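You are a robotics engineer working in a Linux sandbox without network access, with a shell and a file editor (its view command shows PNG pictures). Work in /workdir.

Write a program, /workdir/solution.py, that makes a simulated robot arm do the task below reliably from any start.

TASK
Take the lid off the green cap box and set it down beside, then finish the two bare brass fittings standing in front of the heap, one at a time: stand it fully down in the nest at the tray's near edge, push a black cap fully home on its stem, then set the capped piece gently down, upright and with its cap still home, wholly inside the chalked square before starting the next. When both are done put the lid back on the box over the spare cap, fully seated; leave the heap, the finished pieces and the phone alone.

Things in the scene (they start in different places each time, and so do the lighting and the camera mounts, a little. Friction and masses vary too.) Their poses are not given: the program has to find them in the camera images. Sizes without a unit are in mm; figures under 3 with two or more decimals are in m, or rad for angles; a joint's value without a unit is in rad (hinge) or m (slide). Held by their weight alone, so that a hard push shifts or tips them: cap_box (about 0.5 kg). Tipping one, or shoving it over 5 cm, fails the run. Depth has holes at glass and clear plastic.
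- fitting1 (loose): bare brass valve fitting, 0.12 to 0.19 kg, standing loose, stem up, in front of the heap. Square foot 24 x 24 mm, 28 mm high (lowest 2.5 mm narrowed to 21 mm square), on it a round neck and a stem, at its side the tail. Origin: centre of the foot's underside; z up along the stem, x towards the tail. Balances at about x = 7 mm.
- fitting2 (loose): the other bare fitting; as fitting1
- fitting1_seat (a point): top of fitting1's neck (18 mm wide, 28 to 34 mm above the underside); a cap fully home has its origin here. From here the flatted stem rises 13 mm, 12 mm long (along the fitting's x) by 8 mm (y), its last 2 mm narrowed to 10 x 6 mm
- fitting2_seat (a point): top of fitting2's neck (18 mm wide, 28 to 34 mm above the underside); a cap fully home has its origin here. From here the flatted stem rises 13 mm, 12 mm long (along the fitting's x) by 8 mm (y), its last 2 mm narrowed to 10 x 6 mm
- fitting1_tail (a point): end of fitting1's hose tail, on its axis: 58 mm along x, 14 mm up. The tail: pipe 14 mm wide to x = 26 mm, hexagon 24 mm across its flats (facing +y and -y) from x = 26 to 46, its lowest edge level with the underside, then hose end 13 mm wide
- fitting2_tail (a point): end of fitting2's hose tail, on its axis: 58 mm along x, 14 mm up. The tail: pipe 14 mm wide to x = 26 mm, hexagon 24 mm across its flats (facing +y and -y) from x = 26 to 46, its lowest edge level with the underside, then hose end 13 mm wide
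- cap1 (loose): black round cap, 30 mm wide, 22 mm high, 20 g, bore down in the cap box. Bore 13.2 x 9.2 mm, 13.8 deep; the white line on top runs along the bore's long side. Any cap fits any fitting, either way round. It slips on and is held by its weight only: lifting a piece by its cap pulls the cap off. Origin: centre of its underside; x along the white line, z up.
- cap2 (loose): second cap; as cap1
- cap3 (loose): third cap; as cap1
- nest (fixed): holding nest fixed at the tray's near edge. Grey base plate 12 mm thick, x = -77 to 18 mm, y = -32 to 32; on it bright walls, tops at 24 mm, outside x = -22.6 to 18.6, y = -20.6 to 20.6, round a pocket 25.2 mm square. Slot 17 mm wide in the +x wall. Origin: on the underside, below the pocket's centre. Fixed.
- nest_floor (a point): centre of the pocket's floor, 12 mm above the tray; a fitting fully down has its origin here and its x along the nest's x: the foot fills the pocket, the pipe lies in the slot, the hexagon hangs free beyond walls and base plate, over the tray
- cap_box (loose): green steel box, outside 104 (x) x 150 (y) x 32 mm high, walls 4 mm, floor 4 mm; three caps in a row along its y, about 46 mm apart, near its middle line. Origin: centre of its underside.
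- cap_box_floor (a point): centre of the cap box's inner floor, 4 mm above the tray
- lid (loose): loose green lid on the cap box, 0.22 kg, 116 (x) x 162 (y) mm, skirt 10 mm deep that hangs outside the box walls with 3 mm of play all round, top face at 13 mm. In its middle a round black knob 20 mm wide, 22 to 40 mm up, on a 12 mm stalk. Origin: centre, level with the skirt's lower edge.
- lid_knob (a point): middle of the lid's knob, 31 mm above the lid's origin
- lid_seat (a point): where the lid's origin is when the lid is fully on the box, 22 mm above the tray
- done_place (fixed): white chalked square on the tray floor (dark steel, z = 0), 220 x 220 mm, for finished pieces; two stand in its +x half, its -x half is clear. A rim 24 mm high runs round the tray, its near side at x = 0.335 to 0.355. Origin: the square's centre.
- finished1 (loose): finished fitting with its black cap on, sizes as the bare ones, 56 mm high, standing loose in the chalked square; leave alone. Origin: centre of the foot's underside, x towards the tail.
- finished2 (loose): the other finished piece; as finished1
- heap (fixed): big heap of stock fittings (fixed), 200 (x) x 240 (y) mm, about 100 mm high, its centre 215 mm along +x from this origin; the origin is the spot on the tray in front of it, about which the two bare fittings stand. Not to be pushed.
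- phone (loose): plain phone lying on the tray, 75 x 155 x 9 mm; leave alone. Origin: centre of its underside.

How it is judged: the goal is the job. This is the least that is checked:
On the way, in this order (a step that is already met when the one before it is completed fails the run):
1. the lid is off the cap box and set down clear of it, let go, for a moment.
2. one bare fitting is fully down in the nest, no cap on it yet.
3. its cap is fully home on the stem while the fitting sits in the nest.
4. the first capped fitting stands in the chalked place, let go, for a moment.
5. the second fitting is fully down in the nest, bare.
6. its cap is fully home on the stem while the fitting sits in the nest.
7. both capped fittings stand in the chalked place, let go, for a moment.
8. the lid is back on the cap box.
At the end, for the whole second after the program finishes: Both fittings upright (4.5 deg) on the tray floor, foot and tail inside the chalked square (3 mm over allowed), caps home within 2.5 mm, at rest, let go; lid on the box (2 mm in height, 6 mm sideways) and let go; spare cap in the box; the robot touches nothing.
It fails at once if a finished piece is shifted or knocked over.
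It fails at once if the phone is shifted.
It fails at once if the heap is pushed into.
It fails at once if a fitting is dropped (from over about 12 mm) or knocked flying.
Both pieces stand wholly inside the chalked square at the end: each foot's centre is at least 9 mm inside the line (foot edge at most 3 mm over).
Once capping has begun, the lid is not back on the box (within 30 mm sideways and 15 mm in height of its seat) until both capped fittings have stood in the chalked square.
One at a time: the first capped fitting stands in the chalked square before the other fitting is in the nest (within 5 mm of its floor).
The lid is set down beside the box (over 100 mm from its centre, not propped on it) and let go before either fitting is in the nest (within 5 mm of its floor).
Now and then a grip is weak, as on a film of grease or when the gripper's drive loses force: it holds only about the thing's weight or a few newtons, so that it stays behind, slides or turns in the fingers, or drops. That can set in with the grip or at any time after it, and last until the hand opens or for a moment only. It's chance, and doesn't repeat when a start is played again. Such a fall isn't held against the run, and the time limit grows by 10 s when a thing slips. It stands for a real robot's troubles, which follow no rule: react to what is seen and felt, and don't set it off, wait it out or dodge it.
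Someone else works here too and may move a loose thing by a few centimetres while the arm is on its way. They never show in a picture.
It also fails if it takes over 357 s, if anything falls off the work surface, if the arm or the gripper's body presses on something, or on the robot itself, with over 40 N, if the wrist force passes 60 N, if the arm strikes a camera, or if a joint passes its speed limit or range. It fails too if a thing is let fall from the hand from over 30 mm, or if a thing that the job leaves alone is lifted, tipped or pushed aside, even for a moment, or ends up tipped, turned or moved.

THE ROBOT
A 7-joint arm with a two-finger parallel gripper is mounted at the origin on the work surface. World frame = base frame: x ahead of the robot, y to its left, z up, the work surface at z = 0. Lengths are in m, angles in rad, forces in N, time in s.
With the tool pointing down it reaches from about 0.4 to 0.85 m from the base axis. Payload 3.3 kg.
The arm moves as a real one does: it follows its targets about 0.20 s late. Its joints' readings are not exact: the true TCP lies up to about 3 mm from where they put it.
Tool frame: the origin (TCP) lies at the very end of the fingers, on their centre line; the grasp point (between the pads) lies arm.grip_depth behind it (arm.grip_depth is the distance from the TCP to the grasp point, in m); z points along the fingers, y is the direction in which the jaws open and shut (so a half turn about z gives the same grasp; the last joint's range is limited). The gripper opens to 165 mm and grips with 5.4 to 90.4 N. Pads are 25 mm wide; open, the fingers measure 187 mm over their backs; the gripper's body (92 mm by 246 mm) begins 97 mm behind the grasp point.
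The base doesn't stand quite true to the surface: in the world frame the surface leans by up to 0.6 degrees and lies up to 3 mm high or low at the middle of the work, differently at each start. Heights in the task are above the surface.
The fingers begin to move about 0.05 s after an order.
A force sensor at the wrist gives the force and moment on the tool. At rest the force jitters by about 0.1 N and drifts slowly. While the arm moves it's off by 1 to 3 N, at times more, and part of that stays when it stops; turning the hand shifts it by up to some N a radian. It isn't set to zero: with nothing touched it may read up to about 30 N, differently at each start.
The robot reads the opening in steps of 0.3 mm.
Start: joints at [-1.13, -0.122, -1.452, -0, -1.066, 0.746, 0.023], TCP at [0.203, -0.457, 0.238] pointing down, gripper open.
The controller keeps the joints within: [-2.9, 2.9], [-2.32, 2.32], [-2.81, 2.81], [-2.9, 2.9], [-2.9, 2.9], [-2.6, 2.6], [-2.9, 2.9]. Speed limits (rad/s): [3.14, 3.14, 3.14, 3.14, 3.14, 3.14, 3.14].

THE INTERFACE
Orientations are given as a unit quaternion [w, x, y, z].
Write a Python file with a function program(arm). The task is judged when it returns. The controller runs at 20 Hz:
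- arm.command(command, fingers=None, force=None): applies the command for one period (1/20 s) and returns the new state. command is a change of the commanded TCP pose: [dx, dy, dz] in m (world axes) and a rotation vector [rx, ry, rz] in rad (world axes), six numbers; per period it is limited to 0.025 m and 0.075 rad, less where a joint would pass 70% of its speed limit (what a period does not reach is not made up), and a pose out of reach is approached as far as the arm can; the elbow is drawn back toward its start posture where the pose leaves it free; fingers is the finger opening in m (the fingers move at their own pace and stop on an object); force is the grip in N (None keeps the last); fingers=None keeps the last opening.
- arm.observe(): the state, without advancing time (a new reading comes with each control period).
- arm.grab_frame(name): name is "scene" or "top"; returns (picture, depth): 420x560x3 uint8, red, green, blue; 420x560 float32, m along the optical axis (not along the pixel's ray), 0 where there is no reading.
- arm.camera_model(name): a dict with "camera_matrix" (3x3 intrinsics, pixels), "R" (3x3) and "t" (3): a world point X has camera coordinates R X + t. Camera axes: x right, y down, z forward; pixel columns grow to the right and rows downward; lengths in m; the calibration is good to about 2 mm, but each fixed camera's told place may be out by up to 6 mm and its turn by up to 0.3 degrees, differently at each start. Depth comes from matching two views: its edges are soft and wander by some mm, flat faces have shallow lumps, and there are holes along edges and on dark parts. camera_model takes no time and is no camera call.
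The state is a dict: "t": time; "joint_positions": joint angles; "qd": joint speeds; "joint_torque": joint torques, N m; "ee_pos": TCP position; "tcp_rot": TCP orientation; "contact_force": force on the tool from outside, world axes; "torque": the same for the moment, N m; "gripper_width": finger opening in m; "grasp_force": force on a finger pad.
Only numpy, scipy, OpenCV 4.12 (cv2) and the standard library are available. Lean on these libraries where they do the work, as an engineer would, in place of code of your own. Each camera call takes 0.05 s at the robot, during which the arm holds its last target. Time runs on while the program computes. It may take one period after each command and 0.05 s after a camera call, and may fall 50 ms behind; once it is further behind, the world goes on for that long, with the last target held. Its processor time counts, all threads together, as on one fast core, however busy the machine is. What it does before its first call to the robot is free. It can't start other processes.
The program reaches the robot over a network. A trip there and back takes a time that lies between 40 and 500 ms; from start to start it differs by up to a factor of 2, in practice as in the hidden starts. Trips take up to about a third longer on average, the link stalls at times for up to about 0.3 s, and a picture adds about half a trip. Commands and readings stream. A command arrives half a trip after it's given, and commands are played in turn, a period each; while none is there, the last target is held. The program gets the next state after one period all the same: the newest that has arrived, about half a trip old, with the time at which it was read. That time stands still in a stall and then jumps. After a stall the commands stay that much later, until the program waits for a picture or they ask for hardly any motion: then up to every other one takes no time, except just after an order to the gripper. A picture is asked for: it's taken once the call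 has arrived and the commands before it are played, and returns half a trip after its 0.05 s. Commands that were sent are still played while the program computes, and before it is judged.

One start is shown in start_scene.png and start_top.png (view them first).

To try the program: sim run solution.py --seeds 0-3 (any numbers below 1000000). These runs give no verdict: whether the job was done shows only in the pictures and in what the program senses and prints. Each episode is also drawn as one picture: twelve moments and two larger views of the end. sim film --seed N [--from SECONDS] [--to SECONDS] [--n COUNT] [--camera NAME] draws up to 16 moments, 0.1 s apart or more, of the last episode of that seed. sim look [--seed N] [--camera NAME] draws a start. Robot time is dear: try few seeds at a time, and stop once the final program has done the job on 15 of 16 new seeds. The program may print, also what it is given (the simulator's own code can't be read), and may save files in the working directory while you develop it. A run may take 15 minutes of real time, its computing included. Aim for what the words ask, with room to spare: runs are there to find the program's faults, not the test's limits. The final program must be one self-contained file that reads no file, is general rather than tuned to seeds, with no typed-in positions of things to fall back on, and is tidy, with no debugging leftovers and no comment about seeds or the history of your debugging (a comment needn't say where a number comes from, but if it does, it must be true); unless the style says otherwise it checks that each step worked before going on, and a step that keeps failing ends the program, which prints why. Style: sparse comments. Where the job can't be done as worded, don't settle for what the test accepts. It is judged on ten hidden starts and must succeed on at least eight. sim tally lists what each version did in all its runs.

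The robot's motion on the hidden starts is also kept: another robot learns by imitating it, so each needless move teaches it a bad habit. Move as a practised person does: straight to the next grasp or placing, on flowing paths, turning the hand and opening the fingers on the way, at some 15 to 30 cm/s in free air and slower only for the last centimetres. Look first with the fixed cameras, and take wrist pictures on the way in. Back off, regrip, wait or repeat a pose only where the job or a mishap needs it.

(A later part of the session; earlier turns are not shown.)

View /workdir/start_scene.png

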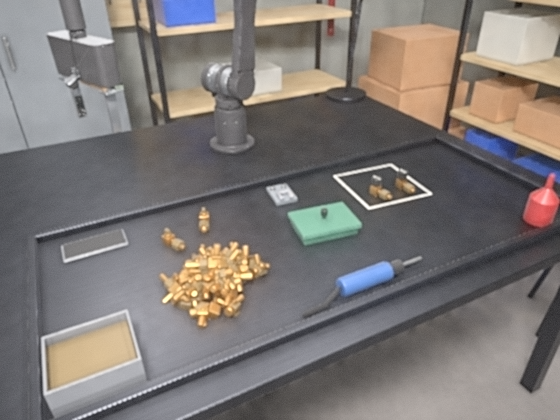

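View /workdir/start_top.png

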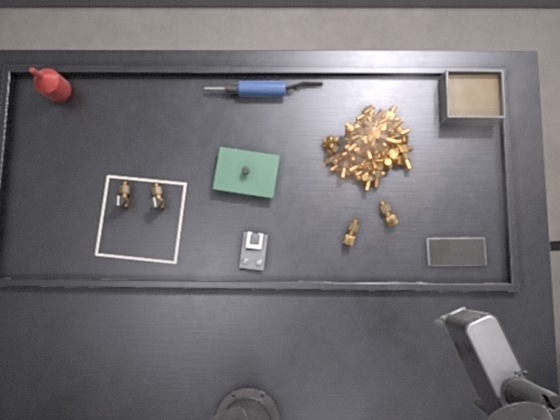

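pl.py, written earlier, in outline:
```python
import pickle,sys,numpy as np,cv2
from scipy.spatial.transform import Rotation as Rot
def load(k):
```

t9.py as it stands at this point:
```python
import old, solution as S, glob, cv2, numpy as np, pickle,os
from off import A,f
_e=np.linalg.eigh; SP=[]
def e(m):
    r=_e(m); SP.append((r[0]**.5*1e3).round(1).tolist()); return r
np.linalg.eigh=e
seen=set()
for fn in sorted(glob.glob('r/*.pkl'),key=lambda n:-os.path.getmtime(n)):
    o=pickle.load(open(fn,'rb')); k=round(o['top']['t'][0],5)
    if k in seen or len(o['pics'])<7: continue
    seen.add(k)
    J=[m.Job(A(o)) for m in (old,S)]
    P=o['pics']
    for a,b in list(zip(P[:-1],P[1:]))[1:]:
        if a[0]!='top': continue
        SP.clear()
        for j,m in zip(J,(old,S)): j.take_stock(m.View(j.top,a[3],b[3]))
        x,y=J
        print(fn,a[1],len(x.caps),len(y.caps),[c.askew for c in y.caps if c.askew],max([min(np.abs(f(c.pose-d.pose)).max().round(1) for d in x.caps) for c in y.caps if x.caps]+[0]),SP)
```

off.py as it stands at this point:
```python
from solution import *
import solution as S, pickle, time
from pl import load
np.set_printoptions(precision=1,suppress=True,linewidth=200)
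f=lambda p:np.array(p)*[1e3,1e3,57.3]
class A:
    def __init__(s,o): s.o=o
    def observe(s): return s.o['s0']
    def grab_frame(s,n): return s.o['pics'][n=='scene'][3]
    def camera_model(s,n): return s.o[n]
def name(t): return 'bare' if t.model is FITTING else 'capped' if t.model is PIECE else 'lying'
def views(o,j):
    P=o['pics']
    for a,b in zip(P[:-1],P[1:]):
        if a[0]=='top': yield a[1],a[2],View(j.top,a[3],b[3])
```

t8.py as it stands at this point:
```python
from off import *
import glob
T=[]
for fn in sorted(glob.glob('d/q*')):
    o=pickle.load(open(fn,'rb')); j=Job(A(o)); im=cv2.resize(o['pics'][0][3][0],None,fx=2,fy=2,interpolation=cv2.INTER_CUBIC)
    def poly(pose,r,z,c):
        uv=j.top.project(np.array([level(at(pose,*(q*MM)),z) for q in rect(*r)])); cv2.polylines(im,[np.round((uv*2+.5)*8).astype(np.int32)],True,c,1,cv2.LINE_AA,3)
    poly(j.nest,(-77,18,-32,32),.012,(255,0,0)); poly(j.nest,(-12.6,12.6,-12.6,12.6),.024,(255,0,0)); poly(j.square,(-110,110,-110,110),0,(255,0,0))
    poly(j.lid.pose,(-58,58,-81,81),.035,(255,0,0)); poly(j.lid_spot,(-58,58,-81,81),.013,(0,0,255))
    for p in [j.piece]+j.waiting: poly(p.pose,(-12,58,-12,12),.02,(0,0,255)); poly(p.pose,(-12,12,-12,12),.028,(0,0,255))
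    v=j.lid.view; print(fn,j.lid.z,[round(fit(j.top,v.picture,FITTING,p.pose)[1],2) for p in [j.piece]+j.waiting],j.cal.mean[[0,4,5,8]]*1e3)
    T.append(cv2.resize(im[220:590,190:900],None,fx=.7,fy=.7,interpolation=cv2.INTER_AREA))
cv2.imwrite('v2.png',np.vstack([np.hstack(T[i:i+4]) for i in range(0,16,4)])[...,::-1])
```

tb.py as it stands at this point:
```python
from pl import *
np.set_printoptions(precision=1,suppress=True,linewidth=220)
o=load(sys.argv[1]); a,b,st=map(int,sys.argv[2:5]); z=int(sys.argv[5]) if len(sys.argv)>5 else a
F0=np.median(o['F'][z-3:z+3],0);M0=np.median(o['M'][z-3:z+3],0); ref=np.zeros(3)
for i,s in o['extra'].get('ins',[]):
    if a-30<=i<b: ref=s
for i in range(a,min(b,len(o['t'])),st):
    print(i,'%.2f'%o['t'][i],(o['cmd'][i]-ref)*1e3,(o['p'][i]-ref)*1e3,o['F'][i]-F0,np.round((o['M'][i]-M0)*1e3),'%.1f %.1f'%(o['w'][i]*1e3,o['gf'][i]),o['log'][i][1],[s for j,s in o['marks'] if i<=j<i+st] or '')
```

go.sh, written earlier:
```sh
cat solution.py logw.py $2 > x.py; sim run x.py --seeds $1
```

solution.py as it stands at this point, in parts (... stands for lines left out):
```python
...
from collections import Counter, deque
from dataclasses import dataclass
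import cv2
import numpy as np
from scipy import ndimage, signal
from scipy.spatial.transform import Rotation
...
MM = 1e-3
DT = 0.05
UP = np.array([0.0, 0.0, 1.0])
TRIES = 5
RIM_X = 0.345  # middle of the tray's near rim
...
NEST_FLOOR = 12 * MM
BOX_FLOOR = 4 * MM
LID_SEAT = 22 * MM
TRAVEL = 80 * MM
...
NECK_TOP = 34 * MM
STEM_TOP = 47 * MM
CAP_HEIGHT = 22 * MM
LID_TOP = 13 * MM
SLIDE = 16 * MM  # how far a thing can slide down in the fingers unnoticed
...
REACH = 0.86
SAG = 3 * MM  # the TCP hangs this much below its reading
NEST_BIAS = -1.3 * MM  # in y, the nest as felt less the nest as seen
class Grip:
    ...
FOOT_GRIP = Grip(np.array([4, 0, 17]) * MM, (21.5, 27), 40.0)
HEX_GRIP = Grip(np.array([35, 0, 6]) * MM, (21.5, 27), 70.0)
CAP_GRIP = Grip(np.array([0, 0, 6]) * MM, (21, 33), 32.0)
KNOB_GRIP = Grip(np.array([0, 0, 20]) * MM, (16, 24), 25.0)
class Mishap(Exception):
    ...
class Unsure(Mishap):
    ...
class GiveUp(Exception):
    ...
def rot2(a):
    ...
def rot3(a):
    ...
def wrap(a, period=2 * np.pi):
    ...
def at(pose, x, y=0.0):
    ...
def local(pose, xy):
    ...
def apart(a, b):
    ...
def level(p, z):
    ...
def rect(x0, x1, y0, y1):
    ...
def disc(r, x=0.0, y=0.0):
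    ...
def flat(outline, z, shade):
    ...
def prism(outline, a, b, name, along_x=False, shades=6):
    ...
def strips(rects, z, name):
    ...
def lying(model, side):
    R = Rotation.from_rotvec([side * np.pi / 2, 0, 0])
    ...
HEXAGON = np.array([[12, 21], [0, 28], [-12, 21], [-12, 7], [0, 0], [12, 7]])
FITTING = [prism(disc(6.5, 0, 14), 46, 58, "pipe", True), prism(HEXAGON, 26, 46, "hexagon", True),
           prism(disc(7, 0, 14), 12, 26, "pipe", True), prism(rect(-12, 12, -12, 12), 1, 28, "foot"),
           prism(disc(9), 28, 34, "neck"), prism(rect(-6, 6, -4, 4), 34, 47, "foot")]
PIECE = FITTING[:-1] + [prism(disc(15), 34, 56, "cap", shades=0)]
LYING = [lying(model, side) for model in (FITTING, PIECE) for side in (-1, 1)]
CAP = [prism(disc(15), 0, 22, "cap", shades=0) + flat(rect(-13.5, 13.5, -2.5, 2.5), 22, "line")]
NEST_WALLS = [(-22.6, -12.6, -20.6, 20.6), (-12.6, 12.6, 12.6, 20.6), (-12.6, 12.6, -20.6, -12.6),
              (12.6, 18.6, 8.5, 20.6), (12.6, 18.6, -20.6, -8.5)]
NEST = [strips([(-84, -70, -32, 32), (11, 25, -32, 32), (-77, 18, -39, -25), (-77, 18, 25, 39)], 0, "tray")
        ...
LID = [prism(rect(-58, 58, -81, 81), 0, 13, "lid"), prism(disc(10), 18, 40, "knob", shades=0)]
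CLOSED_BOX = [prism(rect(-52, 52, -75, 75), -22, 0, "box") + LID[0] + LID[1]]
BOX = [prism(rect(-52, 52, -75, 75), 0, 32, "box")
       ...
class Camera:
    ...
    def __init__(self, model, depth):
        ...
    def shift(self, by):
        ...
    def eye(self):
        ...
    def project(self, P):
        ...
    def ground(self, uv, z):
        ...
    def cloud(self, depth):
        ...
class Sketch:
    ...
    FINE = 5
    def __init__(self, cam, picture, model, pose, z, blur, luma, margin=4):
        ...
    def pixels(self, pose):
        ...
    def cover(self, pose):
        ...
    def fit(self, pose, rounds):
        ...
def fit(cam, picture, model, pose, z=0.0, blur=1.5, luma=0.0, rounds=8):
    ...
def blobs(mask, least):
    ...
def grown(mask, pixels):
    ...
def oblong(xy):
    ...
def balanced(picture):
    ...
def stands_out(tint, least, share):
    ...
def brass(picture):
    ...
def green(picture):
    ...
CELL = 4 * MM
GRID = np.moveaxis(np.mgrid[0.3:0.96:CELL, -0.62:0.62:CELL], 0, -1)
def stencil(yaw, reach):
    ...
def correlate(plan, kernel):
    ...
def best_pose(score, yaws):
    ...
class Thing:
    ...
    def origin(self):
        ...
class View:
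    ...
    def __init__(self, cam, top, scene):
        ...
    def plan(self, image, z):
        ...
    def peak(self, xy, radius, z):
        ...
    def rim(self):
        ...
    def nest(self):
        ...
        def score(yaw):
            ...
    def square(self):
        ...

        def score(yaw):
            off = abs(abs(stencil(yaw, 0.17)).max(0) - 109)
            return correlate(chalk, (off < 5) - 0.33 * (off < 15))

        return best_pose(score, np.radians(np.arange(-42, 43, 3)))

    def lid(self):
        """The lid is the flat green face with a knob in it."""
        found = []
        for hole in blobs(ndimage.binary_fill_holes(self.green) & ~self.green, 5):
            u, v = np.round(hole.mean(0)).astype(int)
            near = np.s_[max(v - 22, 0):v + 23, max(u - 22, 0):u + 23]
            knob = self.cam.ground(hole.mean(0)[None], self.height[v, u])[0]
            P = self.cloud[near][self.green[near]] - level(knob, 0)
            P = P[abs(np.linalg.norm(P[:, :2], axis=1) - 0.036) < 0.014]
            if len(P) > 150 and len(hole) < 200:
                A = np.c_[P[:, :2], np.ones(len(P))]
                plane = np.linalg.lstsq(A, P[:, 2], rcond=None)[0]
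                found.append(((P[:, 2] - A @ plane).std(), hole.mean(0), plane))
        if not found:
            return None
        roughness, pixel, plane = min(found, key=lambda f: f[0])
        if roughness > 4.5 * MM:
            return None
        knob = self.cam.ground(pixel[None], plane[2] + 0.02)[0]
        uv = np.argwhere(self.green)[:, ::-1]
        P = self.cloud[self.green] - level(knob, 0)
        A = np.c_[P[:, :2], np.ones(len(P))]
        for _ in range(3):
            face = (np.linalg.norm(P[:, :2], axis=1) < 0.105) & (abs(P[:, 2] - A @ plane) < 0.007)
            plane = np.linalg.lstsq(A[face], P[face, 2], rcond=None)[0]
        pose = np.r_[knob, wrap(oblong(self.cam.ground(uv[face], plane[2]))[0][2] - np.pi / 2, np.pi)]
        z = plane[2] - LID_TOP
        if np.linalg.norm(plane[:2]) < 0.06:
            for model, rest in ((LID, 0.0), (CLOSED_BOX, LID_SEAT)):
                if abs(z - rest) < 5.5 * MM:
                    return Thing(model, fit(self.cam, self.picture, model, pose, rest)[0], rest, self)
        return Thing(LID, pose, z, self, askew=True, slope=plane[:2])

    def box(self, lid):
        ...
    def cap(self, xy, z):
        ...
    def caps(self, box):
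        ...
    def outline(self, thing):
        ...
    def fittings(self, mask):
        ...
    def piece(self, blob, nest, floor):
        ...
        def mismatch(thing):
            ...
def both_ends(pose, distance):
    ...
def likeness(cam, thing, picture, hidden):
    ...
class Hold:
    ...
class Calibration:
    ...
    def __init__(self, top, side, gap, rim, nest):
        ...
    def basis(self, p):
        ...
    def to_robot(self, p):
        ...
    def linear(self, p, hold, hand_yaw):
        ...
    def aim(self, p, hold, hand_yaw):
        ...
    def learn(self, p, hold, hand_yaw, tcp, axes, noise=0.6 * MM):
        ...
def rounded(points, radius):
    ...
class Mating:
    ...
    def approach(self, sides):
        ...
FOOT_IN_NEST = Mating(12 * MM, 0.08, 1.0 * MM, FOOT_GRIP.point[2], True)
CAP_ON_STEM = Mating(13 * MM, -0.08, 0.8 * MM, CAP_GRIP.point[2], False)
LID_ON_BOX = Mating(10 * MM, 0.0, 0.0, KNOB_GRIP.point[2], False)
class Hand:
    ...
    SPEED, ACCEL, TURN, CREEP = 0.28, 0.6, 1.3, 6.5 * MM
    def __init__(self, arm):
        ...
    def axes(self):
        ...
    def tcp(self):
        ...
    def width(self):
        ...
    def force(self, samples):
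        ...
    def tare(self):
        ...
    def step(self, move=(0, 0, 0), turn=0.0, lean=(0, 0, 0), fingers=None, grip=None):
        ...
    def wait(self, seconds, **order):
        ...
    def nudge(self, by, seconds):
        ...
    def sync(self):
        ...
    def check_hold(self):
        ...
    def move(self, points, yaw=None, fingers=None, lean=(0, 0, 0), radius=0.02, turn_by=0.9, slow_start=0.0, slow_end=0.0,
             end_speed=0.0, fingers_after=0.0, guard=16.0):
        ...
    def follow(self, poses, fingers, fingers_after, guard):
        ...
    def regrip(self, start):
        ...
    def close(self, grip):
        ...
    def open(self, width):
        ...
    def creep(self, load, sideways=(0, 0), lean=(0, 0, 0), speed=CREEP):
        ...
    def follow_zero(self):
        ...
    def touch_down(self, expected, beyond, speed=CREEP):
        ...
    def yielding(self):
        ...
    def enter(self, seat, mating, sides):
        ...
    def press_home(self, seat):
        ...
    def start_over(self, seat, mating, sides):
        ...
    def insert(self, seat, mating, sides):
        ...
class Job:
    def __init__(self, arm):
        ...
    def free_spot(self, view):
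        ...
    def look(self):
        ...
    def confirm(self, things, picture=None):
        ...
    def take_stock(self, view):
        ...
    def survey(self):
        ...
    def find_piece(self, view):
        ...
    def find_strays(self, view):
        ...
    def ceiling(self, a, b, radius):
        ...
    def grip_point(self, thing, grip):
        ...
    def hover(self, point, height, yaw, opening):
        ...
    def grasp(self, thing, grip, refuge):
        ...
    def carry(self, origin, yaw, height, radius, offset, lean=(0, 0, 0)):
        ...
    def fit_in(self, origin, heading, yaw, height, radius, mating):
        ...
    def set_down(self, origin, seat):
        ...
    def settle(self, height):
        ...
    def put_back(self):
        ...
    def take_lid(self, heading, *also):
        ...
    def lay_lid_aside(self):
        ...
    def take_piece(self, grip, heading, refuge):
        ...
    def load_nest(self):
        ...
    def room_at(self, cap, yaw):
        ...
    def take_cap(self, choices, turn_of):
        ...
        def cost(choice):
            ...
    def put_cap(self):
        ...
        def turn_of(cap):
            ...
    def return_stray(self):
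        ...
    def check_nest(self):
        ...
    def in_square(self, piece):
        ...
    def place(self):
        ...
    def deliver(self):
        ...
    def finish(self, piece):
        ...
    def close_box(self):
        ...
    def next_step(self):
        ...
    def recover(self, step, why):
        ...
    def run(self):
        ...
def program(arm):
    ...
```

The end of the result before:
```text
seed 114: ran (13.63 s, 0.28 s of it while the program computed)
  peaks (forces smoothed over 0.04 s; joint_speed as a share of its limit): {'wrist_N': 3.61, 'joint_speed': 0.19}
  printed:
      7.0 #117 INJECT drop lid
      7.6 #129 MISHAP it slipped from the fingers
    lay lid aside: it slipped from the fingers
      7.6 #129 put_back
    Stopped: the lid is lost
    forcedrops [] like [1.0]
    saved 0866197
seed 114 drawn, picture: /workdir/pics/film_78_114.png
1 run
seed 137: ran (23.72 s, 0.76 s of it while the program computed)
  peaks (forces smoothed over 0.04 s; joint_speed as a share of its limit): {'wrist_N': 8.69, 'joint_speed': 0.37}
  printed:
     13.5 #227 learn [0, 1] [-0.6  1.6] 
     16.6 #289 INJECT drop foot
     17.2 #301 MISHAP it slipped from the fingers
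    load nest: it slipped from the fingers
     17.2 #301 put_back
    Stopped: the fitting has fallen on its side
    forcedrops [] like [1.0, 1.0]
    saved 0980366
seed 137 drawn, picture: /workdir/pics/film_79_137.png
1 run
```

```bash
cd /workdir && python - <<'E'
from pl import *
T=[]
for k in ('0866197','0980366'):
    P=load(k)['pics']
    T.append(np.hstack([cv2.resize(P[-4][3][0][100:290,90:420],None,fx=2.8,fy=2.8,interpolation=2),cv2.resize(P[-3][3][0][130:320,110:440],None,fx=2.8,fy=2.8,interpolation=2)]))
cv2.imwrite('v2.png',np.vstack(T)[...,::-1])
E
```

View /workdir/v2.png

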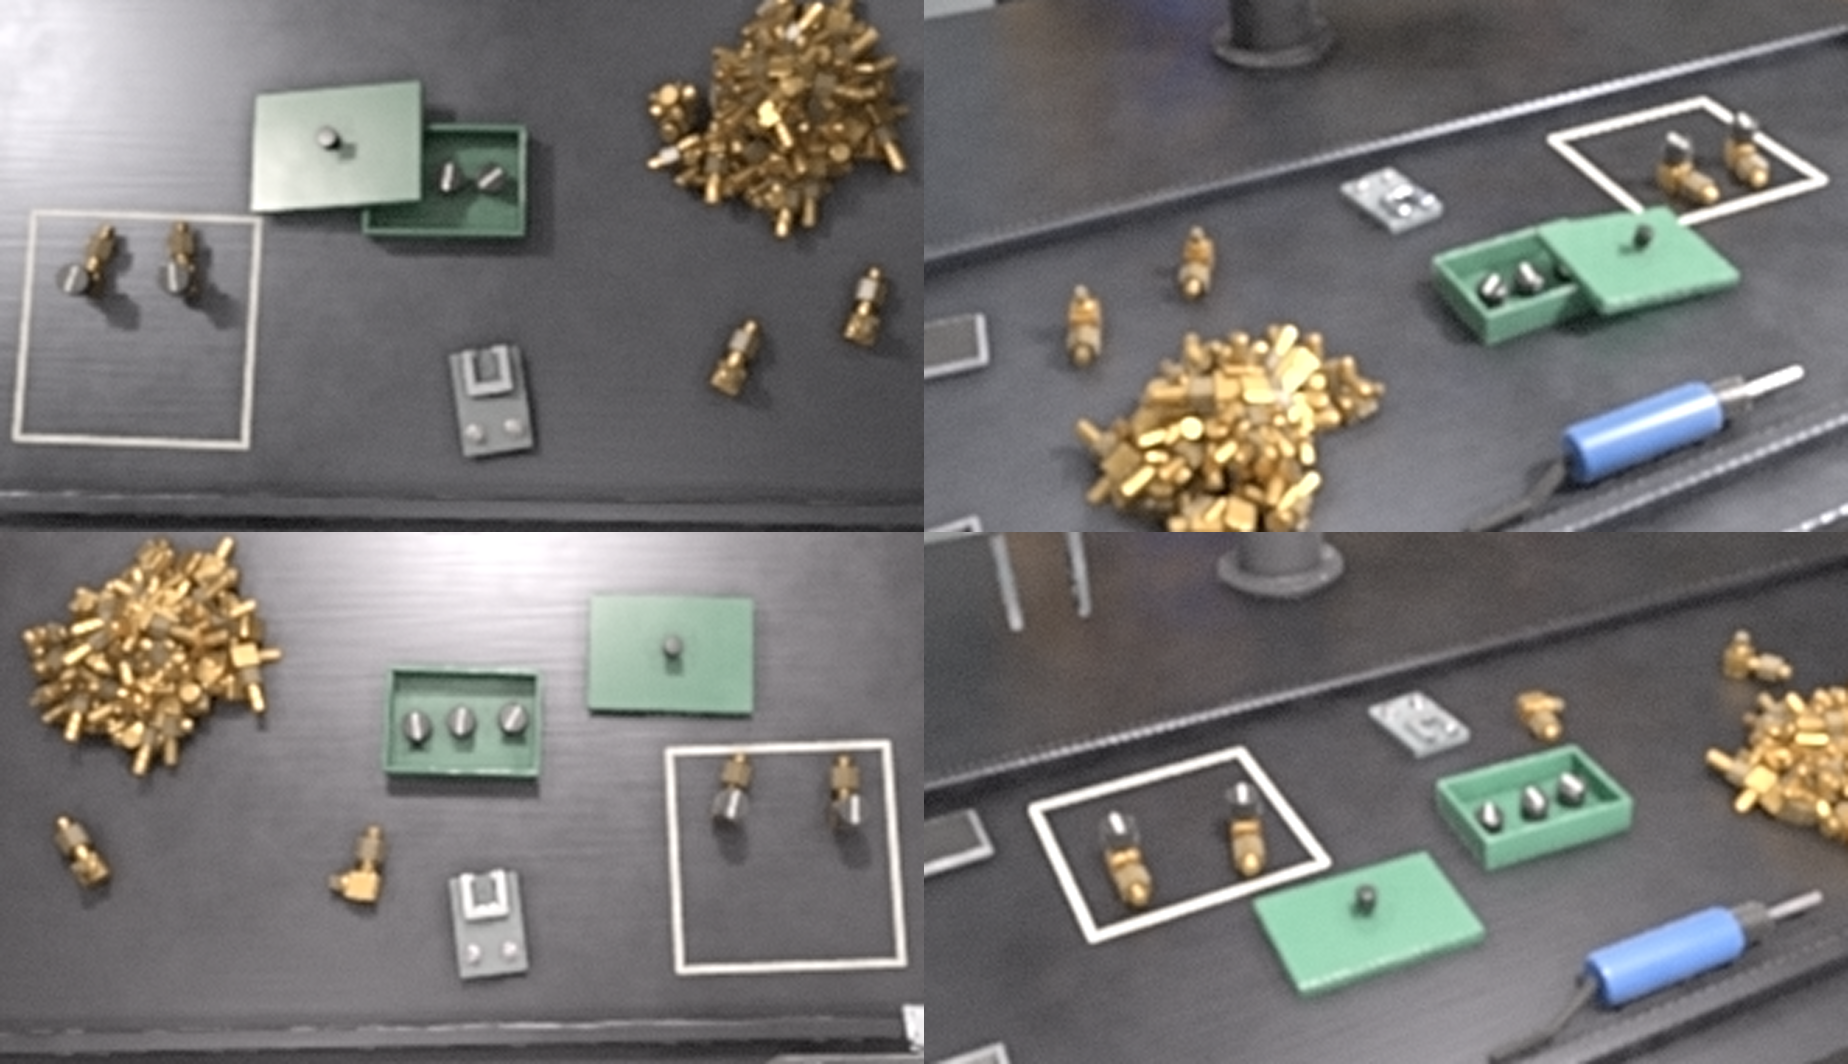

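```bash
cd /workdir && cat > t9.py <<'E'
import glob,pickle,os,numpy as np
n=0
for fn in sorted(glob.glob('r/*.pkl'),key=os.path.getmtime):
    o=pickle.load(open(fn,'rb'))
    if 'log' not in o or not o['log'] or 'marks' not in o: continue
    L=o['log']; g=np.array([l[3]['grasp_force'] for l in L]); w=np.array([l[3]['gripper_width'] for l in L])*1e3; t=np.array([l[3]['t'] for l in L]); P=np.array([l[3]['ee_pos'] for l in L])
    i=0; F=None; out=[]
    while i<len(L):
        if L[i][1]==0.0 and L[i][2] and L[i][2]>15:
            F=L[i][2]; j=i
            while j<len(L) and not (L[j][1] or (L[j][2] and L[j][2]<10)): j+=1
            c=[k for k in range(i,j) if g[k]>5]
            if c:
                n+=1; c=c[0]; low=[k for k in range(c+2,j) if 1<g[k]<.6*F]; lost=[k for k in range(c,j) if w[k]<w[c+1 if c+1<len(w) else c]-2.5]
                if low or lost: out.append('w%.0f hold %.1f'%(w[c+1],t[min(j,len(t)-1)]-t[c])+(' low %.2f..%.2f f%.0f/%.0f'%(t[low[0]]-t[c],t[low[-1]]-t[c],np.median(g[low]),F) if low else '')+(' LOST %.2f dz%.0f dxy%.0f'%(t[lost[0]]-t[c],(P[lost[0]]-P[c])[2]*1e3,np.linalg.norm((P[lost[0]]-P[c])[:2])*1e3) if lost else ''))
            i=j
        i+=1
    for x in out: print(fn[2:9],x)
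print(n)
E
python t9.py
```

```text
1.pkl w50 hold 29.9 low 0.10..0.38 f7/40 LOST 0.27 dz-0 dxy0
1220643 w55 hold 0.1 low 0.11..0.11 f6/40
1225923 w55 hold 0.1 low 0.09..0.09 f7/40
1306843 w55 hold 1.0 low 0.12..0.38 f6/40 LOST 0.28 dz-0 dxy1
1500543 w55 hold 4.5 low 0.12..0.38 f3/40 LOST 0.28 dz0 dxy1
1505523 w55 hold 4.6 low 0.12..0.22 f3/40 LOST 0.28 dz0 dxy0
1883543 w24 hold 0.8 low 0.21..0.83 f9/40 LOST 0.72 dz12 dxy3
2015723 w24 hold 4.0 low 3.68..3.98 f11/70
2615943 w24 hold 6.2 low 0.28..0.72 f17/45
2615943 w29 hold 6.3 low 0.68..6.22 f14/50
2777123 w24 hold 1.6 low 0.30..0.83 f7/45 LOST 0.70 dz14 dxy2
2777123 w24 hold 4.0 low 0.14..0.70 f5/70
2926943 w24 hold 35.5 low 1.20..1.26 f16/45
2983042 w55 hold 7.0 low 0.12..0.41 f14/45 LOST 0.36 dz-1 dxy2
3200642 w24 hold 6.5 low 4.38..6.53 f12/45
4056742 w29 hold 92.0 low 5.64..5.64 f7/50
5623142 w24 hold 111.4 low 0.96..0.98 f14/45
6061442 w29 hold 6.6 low 0.16..6.50 f15/50
6201274 w24 hold 6.1 low 4.41..4.47 f19/45
6201274 w30 hold 7.0 low 0.18..4.34 f19/50
6809242 w29 hold 1.6 low 0.15..0.19 f10/50 LOST 0.79 dz23 dxy1
6901443 w19 hold 3.2 low 0.50..0.75 f19/40
6901443 w24 hold 16.8 low 0.38..0.77 f14/45
6961543 w24 hold 1.7 low 0.18..0.86 f6/45 LOST 0.77 dz18 dxy2
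7053674 w24 hold 3.5 low 0.25..0.68 f4/70
7275129 w29 hold 6.1 low 0.19..4.17 f12/50
7435265 w29 hold 1.7 low 0.20..0.25 f5/50 LOST 0.81 dz22 dxy2
7680843 w19 hold 3.0 low 1.61..1.61 f18/40
8340326 w24 hold 6.3 low 0.33..0.62 f12/45
8444443 w19 hold 2.1 low 0.25..0.88 f19/45
8754960 w29 hold 1.9 low 0.21..0.21 f2/45 LOST 0.94 dz23 dxy2
8941741 w19 hold 2.0 low 0.22..1.01 f9/45 LOST 1.04 dz18 dxy5
8941741 w24 hold 3.2 low 0.20..0.87 f25/70
0046299 w29 hold 0.2 low 0.19..0.19 f6/32
0046299 w24 hold 0.2 low 0.20..0.20 f39/70
0543260 w15 hold 0.8 low 0.12..0.68 f3/32 LOST 0.12 dz2 dxy1
0543260 w29 hold 0.3 low 0.21..0.21 f10/32
224
```

```bash
cd /workdir && cat > t8.py <<'E'
from off import *
o=load('0866197'); j=Job(A(o)); v=[v for _,_,v in views(o,j)][-1]
s=np.s_[115:200,165:290]
r,g,b=balanced(v.picture)
print(np.round((g-r)[130:180:3,180:245:3]).astype(int)); print(np.round((g-b)[130:180:3,180:245:3]).astype(int)); print(v.picture[130:180:6,180:245:6,1])
im=[v.picture[s],np.dstack([v.green[s].astype(np.uint8)*255]*3),np.dstack([np.clip(v.height[s]*3500+30,0,255).astype(np.uint8)]*3)]
cv2.imwrite('v2.png',cv2.resize(np.hstack(im),None,fx=4,fy=4,interpolation=0)[...,::-1])
E
python t8.py
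```

View /workdir/v2.png

```text
[[ 1  1  1  2  2  3  3  4  5  5  6  7  8  8  9 11 13 15 15 16 10  2]
 [ 2  6  6  7  9  9 10 12 12 13 14 14 15 16 16 17 18 19 20 19 11  3]
 [ 4  9 11 11 12 13 14 14 14 14 14 15 15 16 16 17 18 18 19 18 11  2]
 [ 4  9 10 11 11 12 12 13 13 14 13 14 14 15 15 16 17 18 18 18 11  3]
 [ 5 10 10 10 11 11 12 12 12 12 12 14 14 14 15 15 16 17 18 18 11  6]
 [ 6  9  9 10  9 10 10 10  8  6 11 13 13 13 14 14 16 16 17 18 14 15]
 [ 4  8  8  8  9 10  9  8  3  1  6 11 12 13 14 14 15 16 17 17 16 15]
 [ 4  7  8  7  8  9  8  8  4  3  5 10 10 12 13 14 15 15 16 17 16 15]
 [ 4  6  7  6  7  7  8  8  8  9  9 10 11 12 13 14 15 15 16 17 17 16]
 [ 3  5  5  6  6  7  8  9  9  9 11 11 12 12 13 14 14 15 16 17 18 16]
 [ 4  5  5  5  7  8  8  8  9 10 10 10 11 12 13 14 15 15 16 17 17 14]
 [ 3  5  4  5  6  8  8  8  9  9 10 10 11 12 12 13 14 15 16 17 16 12]
 [ 4  5  5  6  7  7  8  7  8  9  8  9 10 11 12 13 14 15 16 17 16 13]
 [ 4  4  4  5  6  7  7  8  8  9 10 10 10 11 13 14 15 17 17 18 17 15]
 [ 4  4  4  6  7  8  8  9  9 10 10 10 10 12 15 16 17 17 19 19 19 17]
 [ 2  3  3  4  5  6  5  6  6  6  7  7  7 14 17 15 16 18 19 21 20 19]
 [-1  1  2  2  2  3  3  3  3  3  4  4  6 15 18 15 17 17 19 19 19 19]]
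[[-2 -2 -1  0 -1  0  1  1  2  3  4  4  6  7  8 10 11 12 13 13  6 -1]
 [ 1  5  6  7  9  9 10 11 12 13 14 14 15 16 16 16 16 17 18 17  9  0]
 [ 4 11 13 14 14 14 15 15 15 15 15 15 16 16 16 16 17 17 17 16 10  1]
 [ 5 12 13 14 14 14 14 15 15 15 15 15 15 16 15 16 16 17 17 17 10  3]
 [ 5 12 14 14 14 14 15 14 14 14 14 15 15 15 16 16 16 16 17 17 11  4]
 [ 6 12 13 14 13 14 14 14 12 11 13 14 15 15 16 15 16 16 16 16 12 10]
 [ 6 12 13 12 13 13 13 12  9  8  9 13 14 14 15 16 16 16 16 16 13 11]
 [ 6 13 13 12 13 13 12 13 10  8  7 11 13 14 15 15 15 16 16 16 14 10]
 [ 6 12 13 12 12 12 12 12 12 12 12 11 12 14 15 15 15 15 16 16 14 12]
 [ 6 12 12 13 12 12 12 13 13 13 13 13 14 14 15 15 15 15 16 16 14 12]
 [ 7 12 12 12 13 13 12 12 13 14 14 14 14 14 15 15 16 16 17 16 14 11]
 [ 6 12 12 12 13 13 13 12 13 13 14 14 14 15 15 15 15 16 17 16 13  9]
 [ 7 12 12 13 12 12 13 12 12 13 13 13 13 14 14 15 16 16 16 16 13 11]
 [ 7 12 12 13 13 12 12 12 12 13 13 13 13 14 15 15 15 16 16 16 14 12]
 [ 8  8 11 12 13 13 11 11 11 12 12 12 11 13 13 14 14 14 14 14 14 13]
 [ 7  8  7  6  6  6  5  5  4  4  4  4  4 10 11 11 11 12 12 14 14 14]
 [ 7  6  1  1  0  1  1  0  1  0  1  1  3 10 13 11 12 12 13 13 13 14]]
[[150 137 120 114 107 110 132 138 162 170 101]
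 [142 208 199 195 196 191 187 182 179 173  99]
 [144 212 208 202 196 192 191 188 182 180  96]
 [172 223 220 210 201 106 192 191 189 180  96]
 [187 234 230 216 203 148 142 193 191 183 101]
 [201 244 233 219 214 205 201 196 189 185  91]
 [217 243 231 229 224 212 208 199 189 187  89]
 [232 255 244 231 227 210 187 133 106  78  69]
 [204 100  64  59  56  63  49  58  56  71  75]]
```

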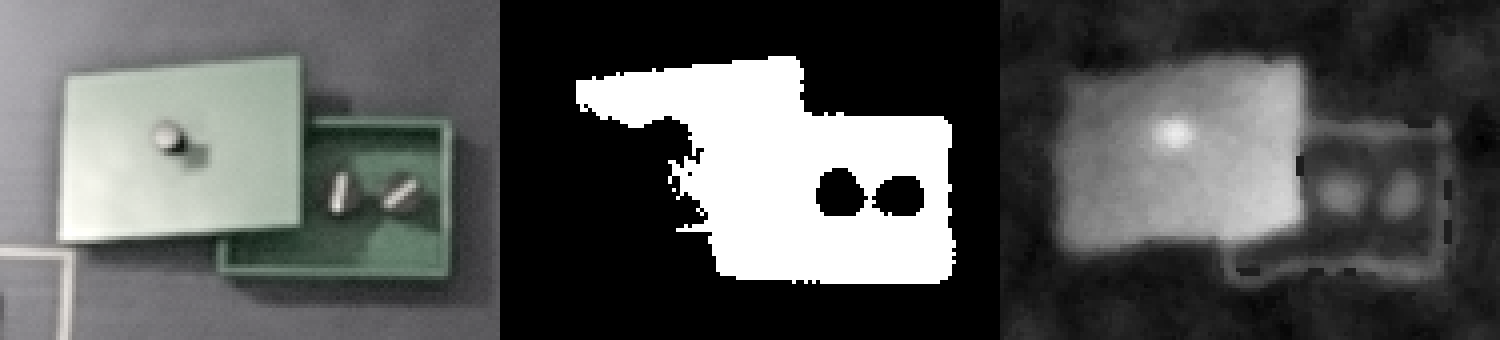

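```bash
cd /workdir && cp solution.py old.py && python - <<'E'
exec(open('ed.py').read())
cut('    def lid(self):','        pose = np.r_[knob','''    def lid(self):
        """The lid is the flat face, green or glaring, with a knob on it."""
        paint = self.green | ((self.grey > 170) & (self.height > 7 * MM) & grown(self.green, 25))
        bump = cv2.morphologyEx(self.height, cv2.MORPH_TOPHAT, np.ones((15, 15), np.uint8))
        holes = ndimage.binary_fill_holes(self.green) & ~self.green
        found = []
        for knobs, doubt in ((holes, 0.0), ((bump > 9 * MM) & grown(paint, 4), 1 * MM)):
            for blob in blobs(knobs, 5):
                u, v = np.round(blob.mean(0)).astype(int)
                near = np.s_[max(v - 22, 0):v + 23, max(u - 22, 0):u + 23]
                P = self.cloud[near][paint[near]] - level(self.cam.ground(blob, self.height[v, u]).mean(0), 0)
                P = P[abs(np.linalg.norm(P[:, :2], axis=1) - 0.036) < 0.014]
                if len(P) > 450 and len(blob) < 200:
                    A = np.c_[P[:, :2], np.ones(len(P))]
                    plane = np.linalg.lstsq(A, P[:, 2], rcond=None)[0]
                    found.append(((P[:, 2] - A @ plane).std() + doubt, blob, plane))
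        roughness, blob, plane = min(found, key=lambda f: f[0], default=(np.inf, None, None))
        if roughness > 4.5 * MM:
            return None
        knob = self.cam.ground(blob, plane[2] + 0.02).mean(0)
        uv = np.argwhere(paint)[:, ::-1]
        P = self.cloud[paint] - level(knob, 0)
        A = np.c_[P[:, :2], np.ones(len(P))]
        for _ in range(3):
            face = (np.linalg.norm(P[:, :2], axis=1) < 0.105) & (abs(P[:, 2] - A @ plane) < 0.007)
            plane = np.linalg.lstsq(A[face], P[face, 2], rcond=None)[0]
''')
save()
E
cat > t9.py <<'E'
import old, solution as S, glob, cv2, numpy as np, pickle,os,time
from off import A,f
seen=set(); n=0; tt=[]
for fn in ['r/0866197.pkl']+sorted(glob.glob('r/*.pkl'),key=lambda n:-os.path.getmtime(n))+glob.glob('d/q*'):
    o=pickle.load(open(fn,'rb'))
    if 'top' not in o or 'pics' not in o or 'scene' not in o or len(o['pics'])<2: continue
    k=round(o['top']['t'][0],5)
    if k in seen or o['pics'][0][0]!='top': continue
    seen.add(k); P=o['pics']; cam=S.Camera(o['top'],P[0][3][1])
    for a,b in list(zip(P[:-1],P[1:])):
        if a[0]!='top': continue
        x=old.View(cam,a[3],b[3]).lid(); v=S.View(cam,a[3],b[3]); t=time.process_time(); y=v.lid(); tt.append(time.process_time()-t); n+=1
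        if (x is None)!=(y is None) or (x and (x.z!=y.z or np.abs(f(x.pose-y.pose)).max()>.6)): print(fn,a[1],a[2]['ee_pos']*1e3,x and (f(x.pose),x.z),y and (f(y.pose),y.z,y.slope))
print(n,np.mean(tt))
E
python t9.py
```

```text
r/0866197.pkl 190 [304.2 359.8 150.1] None (array([684.8, 116.7,   3.9]), np.float64(0.017970531194328322), array([-0.1, -0.2]))
r/0866197.pkl 192 [303.7 359.9 149.7] None (array([682. , 107.4,   0.9]), np.float64(0.019602339071108078), array([-0.1, -0.2]))
82 0.4229688695853661
```

```bash
cd /workdir && cat > t8.py <<'E'
from off import *
o=load('0866197'); j=Job(A(o)); T=[]
for v in [v for _,_,v in views(o,j)][-2:]:
    t=time.process_time(); l=v.lid(); print(time.process_time()-t,f(l.pose),l.z,l.slope*100, j.top.ground(np.array([[207.,148.8]]),l.z+.04)*1e3)
    bump = cv2.morphologyEx(v.height, cv2.MORPH_TOPHAT, np.ones((15, 15), np.uint8))
    holes = ndimage.binary_fill_holes(v.green) & ~v.green
    s=np.s_[115:200,165:290]
    T.append(np.hstack([v.picture[s],(np.dstack([holes[s],bump[s]>.009,v.green[s]*.5])*255).astype(np.uint8)]))
cv2.imwrite('v2.png',cv2.resize(np.vstack(T),None,fx=4,fy=4,interpolation=0)[...,::-1])
E
OMP_NUM_THREADS=1 OPENBLAS_NUM_THREADS=1 python t8.py
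```

View /workdir/v2.png

```text
0.05916357399999983 [684.8 116.7   3.9] 0.017970531194328322 [-13.5 -18.4] [[679.5 109.2]]
0.06058647199999978 [682.  107.4   0.9] 0.019602339071108078 [-13.4 -18. ] [[679.1 109. ]]
```

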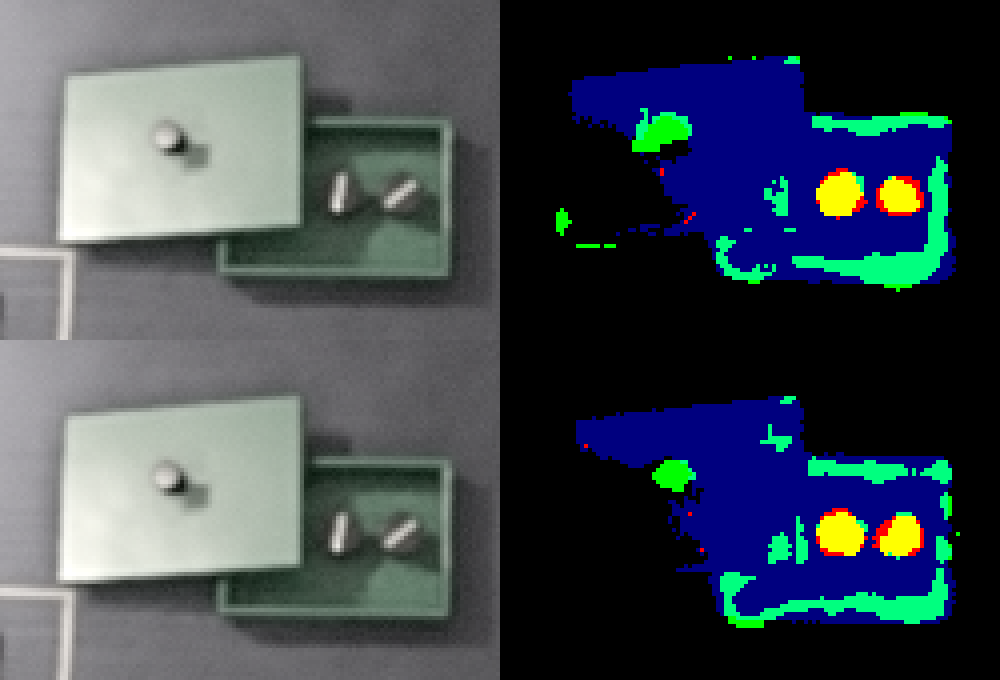

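```bash
cd /workdir && sed -i 's/(bump > 9 \* MM) & grown(paint, 4)/(bump > 12 * MM) \& grown(paint, 4)/; s/len(P) > 450/len(P) > 650/' solution.py && export OMP_NUM_THREADS=1 OPENBLAS_NUM_THREADS=1 && python t9.py && sh go.sh 114 i2a.py
```

```text
r/0866197.pkl 190 [304.2 359.8 150.1] None (array([684. , 114.2,   3.9]), np.float64(0.01854659050598154), array([-0.1, -0.2]))
r/0866197.pkl 192 [303.7 359.9 149.7] None (array([682.8, 107.3,   0.9]), np.float64(0.01952084761009069), array([-0.1, -0.2]))
82 0.12538162003658535
seed 114: ran (132.49 s, 2.97 s of it while the program computed)
  peaks (forces smoothed over 0.04 s; joint_speed as a share of its limit): {'wrist_N': 47.1, 'joint_speed': 0.44}
  printed:
    the grip is slack; gripping again
      8.1 #139 INJECT drop lid
      8.7 #151 MISHAP it slipped from the fingers
    lay lid aside: it slipped from the fingers
      8.7 #151 put_back
     12.6 #213 survey lid ('', array([681.5, 110.2,   2.7]), 19, 'askew') piece ('', array([ 465.4, -265.8,  -25.7]), 0, '') caps [] strays []
     37.1 #678 insert 590 12 find 3.1 took 4.4 err [2.6 3.9 0.3]
     42.9 #787 INJECT drop cap
     43.5 #798 MISHAP it slipped from the fingers
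    put cap: it slipped from the fingers
     43.5 #798 put_back
     47.7 #859 survey lid ('', array([706. , 203.9,   0.5]), 0, '') piece ('', array([469.7, -39.4,   9.5]), 12, '') caps [False, False] strays [('', array([576.8,  51. ,   0. ]), 0, 'askew')]
     47.7 #859 return_stray
     65.7 #1212 insert 1135 13 find 1.9 took 3.9 err [ 0.1 -0.3 -0.8]
     85.3 #1588 insert 1513 12 find 2.0 took 3.8 err [-0.2 -1.3 -0.2]
     89.7 #1666 MISHAP the grasp missed
    put cap: the grasp missed
     94.5 #1745 survey lid ('', array([706. , 203.7,   0.5]), 0, '') piece ('', array([469.7, -39.4,   9.5]), 12, '') caps [False, False] strays []
     98.5 #1817 MISHAP the hand met something on its way
    put cap: the hand met something on its way
    103.5 #1895 survey lid ('', array([706. , 203.8,   0.5]), 0, '') piece ('', array([469.7, -39.4,   9.5]), 12, '') caps [False, False] strays []
    107.4 #1967 MISHAP the hand met something on its way
    put cap: the hand met something on its way
    112.3 #2046 survey lid ('', array([706. , 203.8,   0.5]), 0, '') piece ('', array([469.7, -39.4,   9.5]), 12, '') caps [False, True] strays []
    116.5 #2121 MISHAP the hand met something on its way
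    put cap: the hand met something on its way
    121.4 #2198 survey lid ('', array([705.8, 203.9,   0.6]), 0, '') piece ('', array([469.7, -39.4,   9.5]), 12, '') caps [False, False] strays []
    125.3 #2269 MISHAP the hand met something on its way
    put cap: the hand met something on its way
    130.2 #2348 survey lid ('', array([706. , 203.9,   0.5]), 0, '') piece ('', array([469.7, -39.4,   9.5]), 12, '') caps [False, False] strays []
    Stopped: put cap keeps failing
    forcedrops [144, 792, 1676] like [1.0, 1.0, 1.0, 1.0, 0.99, 0.98, 0.91, 1.0, 0.99, 0.99, 0.99, 0.99, 0.99, 0.99, 1.0, 1.0, 0.98, 0.99]
    saved 2275097
seed 114 drawn, picture: /workdir/pics/film_80_114.png
1 run
```

```bash
cd /workdir && export OMP_NUM_THREADS=1 && cat > t8.py <<'E'
from off import *
o=load('2275097'); j=Job(A(o)); T=[]
for i,st,v in list(views(o,j))[2:]:
    j.take_stock(v)
    if not j.box: continue
    print(i,f(j.box.pose),[(c.askew,f(c.pose),local(j.box.pose,c.pose)*1e3) for c in j.caps])
    T.append(v.picture[140:240,195:305])
T=T[:10]
cv2.imwrite('v2.png',cv2.resize(np.vstack([np.hstack(T[:5]),np.hstack(T[5:10])]),None,fx=3.3,fy=3.3,interpolation=2)[...,::-1])
E
python t8.py; python tb.py 2275097 1630 1668 3;python tb.py 2275097 1795 1822 2
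```

View /workdir/v2.png

```text
513 [648.3   3.3   0.7] [(False, array([643.6,  49.8, -12.8]), array([-4.1, 46.5])), (False, array([651.5, -40.2, -50.2]), array([  2.7, -43.5])), (False, array([651. ,   0.9,  -9.7]), array([ 2.7, -2.5]))]
859 [648.8   2.8   0.5] [(False, array([643.3,  49.9, -12.2]), array([-5. , 47.1])), (False, array([651.3, -40. , -50.4]), array([  2.2, -42.8]))]
1429 [648.2   2.7   0.5] [(False, array([643.5,  49.8, -12.6]), array([-4.3, 47.2])), (False, array([655.8,  13.4,  -2.3]), array([ 7.7, 10.7]))]
1745 [648.4   2.8   0.6] [(False, array([643.5,  49.8, -12.2]), array([-4.5, 47. ])), (False, array([661. ,  21.3,  -5.3]), array([12.7, 18.3]))]
1895 [652.7   6.2   0. ] [(False, array([647.5,  52.8, -13.2]), array([-5.1, 46.6])), (False, array([667.5,  24.3,  -7.2]), array([14.8, 18.1]))]
2046 [655.7   8.3   0.2] [(False, array([684.3,  56.5, -25.6]), array([28.7, 48.2])), (True, array([687.3,  19.4,   0. ]), array([31.6, 11. ]))]
2196 [654.    7.4   0.2] [(False, array([682.7,  56.4, -26.5]), array([28.9, 48.9])), (False, array([694.5,  18.1,  -9.2]), array([40.5, 10.5]))]
2348 [655.7   9.5   0.8] [(False, array([688.9,  58.6, -25.1]), array([33.9, 48.6])), (False, array([697.6,  20.6,  -4.7]), array([42. , 10.5]))]
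2348 [655.5   9.6   1.1] [(False, array([688.8,  58.8, -24.5]), array([34.3, 48.5])), (False, array([697.6,  20.6,  -4.6]), array([42.3, 10.2]))]
1630 87.42 [659.7  23.1  66.5] [583.3  -0.4  82.3] [ 0.  -0.3 -0.3] [0. 1. 0.] 48.1 0.0 0.048 
1633 87.62 [660.4  23.3  63.3] [622.   10.9  81.3] [-0.4  0.7  0.3] [-14.   4. -12.] 48.1 0.0 0.048 
1636 88.22 [660.4  23.3  60.1] [660.1  21.9  66.6] [-0.2 -0.6  1. ] [-78.  -8. -14.] 48.1 0.0 None 
1639 88.37 [660.4  23.3  45.9] [660.4  22.2  66.1] [-0.4  0.4  0.6] [ -9.  18. -11.] 48.1 0.0 None 
1642 88.47 [660.4  23.3  28.4] [660.6  22.2  65.4] [-0.2  0.3  0.6] [-14.  12.   4.] 48.1 0.0 None 
1645 88.66 [660.4  23.3  19.2] [662.9  22.5  56.1] [ 0.8 -0.5  1.9] [ -4. -51.  -8.] 48.1 0.0 None 
1648 88.78 [660.4  23.3  14.1] [661.7  22.5  43.2] [-1.1  0.2  1. ] [-28.  13. -13.] 48.1 0.0 None 
1651 88.97 [660.4  23.3  10.8] [660.4  22.5  26.6] [-0.2 -0.6  0.3] [-40.  18. -16.] 48.1 0.1 None 
1654 89.12 [660.4  23.3   9.6] [660.6  22.5  19.6] [-0.6  0.4  0.7] [ -2.   2. -16.] 48.1 0.0 None ['close']
1657 89.27 [660.4  23.3   9.6] [660.9  22.5  15.4] [-0.4  0.   0.9] [ -1.  -0. -20.] 48.1 0.0 None 
1660 89.41 [660.4  23.3   9.6] [660.8  22.5  13.3] [-0.2 -0.   0.9] [-14.   5.  -6.] 48.1 0.0 0.0 
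1663 89.57 [660.4  23.3   9.6] [660.8  22.5  12.6] [-0.3 -0.2  0.7] [-47.  27. -18.] 40.7 0.0 0.0 
1666 89.72 [660.5  23.2   9.8] [660.9  22.6  12.5] [-0.3  0.   1.6] [25. 21. -2.] 33.5 32.0 None ['MISHAP', 'open']
1795 97.08 [665.6  31.1  63.7] [646.1  10.6  81.7] [ 0.1  3.2 -1.3] [285. -16.  -1.] 48.1 0.0 0.048 
1797 97.55 [665.6  31.1  62.5] [664.8  29.6  66.9] [-0.1  0.5  0. ] [ 0. 34. -6.] 48.1 0.0 None 
1799 97.61 [665.6  31.1  57.1] [665.1  29.3  66.8] [-0.6  0.4 -0.2] [14. 42. 13.] 48.1 0.0 None 
1801 97.73 [665.6  31.1  46.3] [665.6  28.   66.6] [-0.9  0.8 -0.4] [-8. 27.  3.] 48.1 0.0 None 
1803 97.84 [665.6  31.1  33.7] [666.3  28.5  66. ] [-0.4  0.7  0.2] [-1. 44. -6.] 48.1 0.0 None 
1805 97.94 [665.6  31.1  25. ] [667.6  29.2  64.8] [-0.1  1.   1.2] [ 4. 41. -2.] 48.1 0.0 None 
1807 98.04 [665.6  31.1  19.6] [668.2  29.8  58.8] [-0.6 -0.4  1.2] [  3.  20. -11.] 48.1 0.0 None 
1809 98.14 [665.6  31.1  15.9] [667.1  30.1  48.2] [ 0.7  0.  -0.5] [-2. 56. 13.] 48.1 0.0 None 
1811 98.22 [665.6  31.1  13.2] [666.2  30.2  39. ] [-1.7  0.1 -0.7] [-11.  51.  -3.] 48.1 0.0 None 
1813 98.33 [665.6  31.1  11.2] [665.9  30.3  31.3] [-1.2 -0.3 15.5] [  58. -124.    2.] 48.1 8.0 None 
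1815 98.45 [665.6  31.1  10.2] [666.5  30.3  30.5] [-9.4 -0.7 33.5] [ 181. 1179.   96.] 47.8 16.8 None 
1817 98.53 [666.3  30.5  28.3] [668.5  30.4  30. ] [-8.5 -0.5 37.6] [167. 914.  89.] 47.8 18.9 None ['MISHAP', 'open']
1819 98.65 [666.6  30.5  28.9] [670.6  30.5  29.5] [-10.   -0.5  44.7] [ 221. 1000.   99.] 47.8 22.4 None 
1821 98.72 [666.7  30.5  29.1] [671.2  30.6  29.3] [-9.3 -0.4 44. ] [217. 880.  92.] 47.8 22.3 None 
Traceback (most recent call last):
  File "/workdir/t8.py", line 9, in <module>
    cv2.imwrite('v2.png',cv2.resize(np.vstack([np.hstack(T[:5]),np.hstack(T[5:10])]),None,fx=3.3,fy=3.3,interpolation=2)[...,::-1])
                                    ~~~~~~~~~^^^^^^^^^^^^^^^^^^^^^^^^^^^^^^^^^^^^^^^
ValueError: all the input array dimensions except for the concatenation axis must match exactly, but along dimension 1, the array at index 0 has size 550 and the array at index 1 has size 440
```

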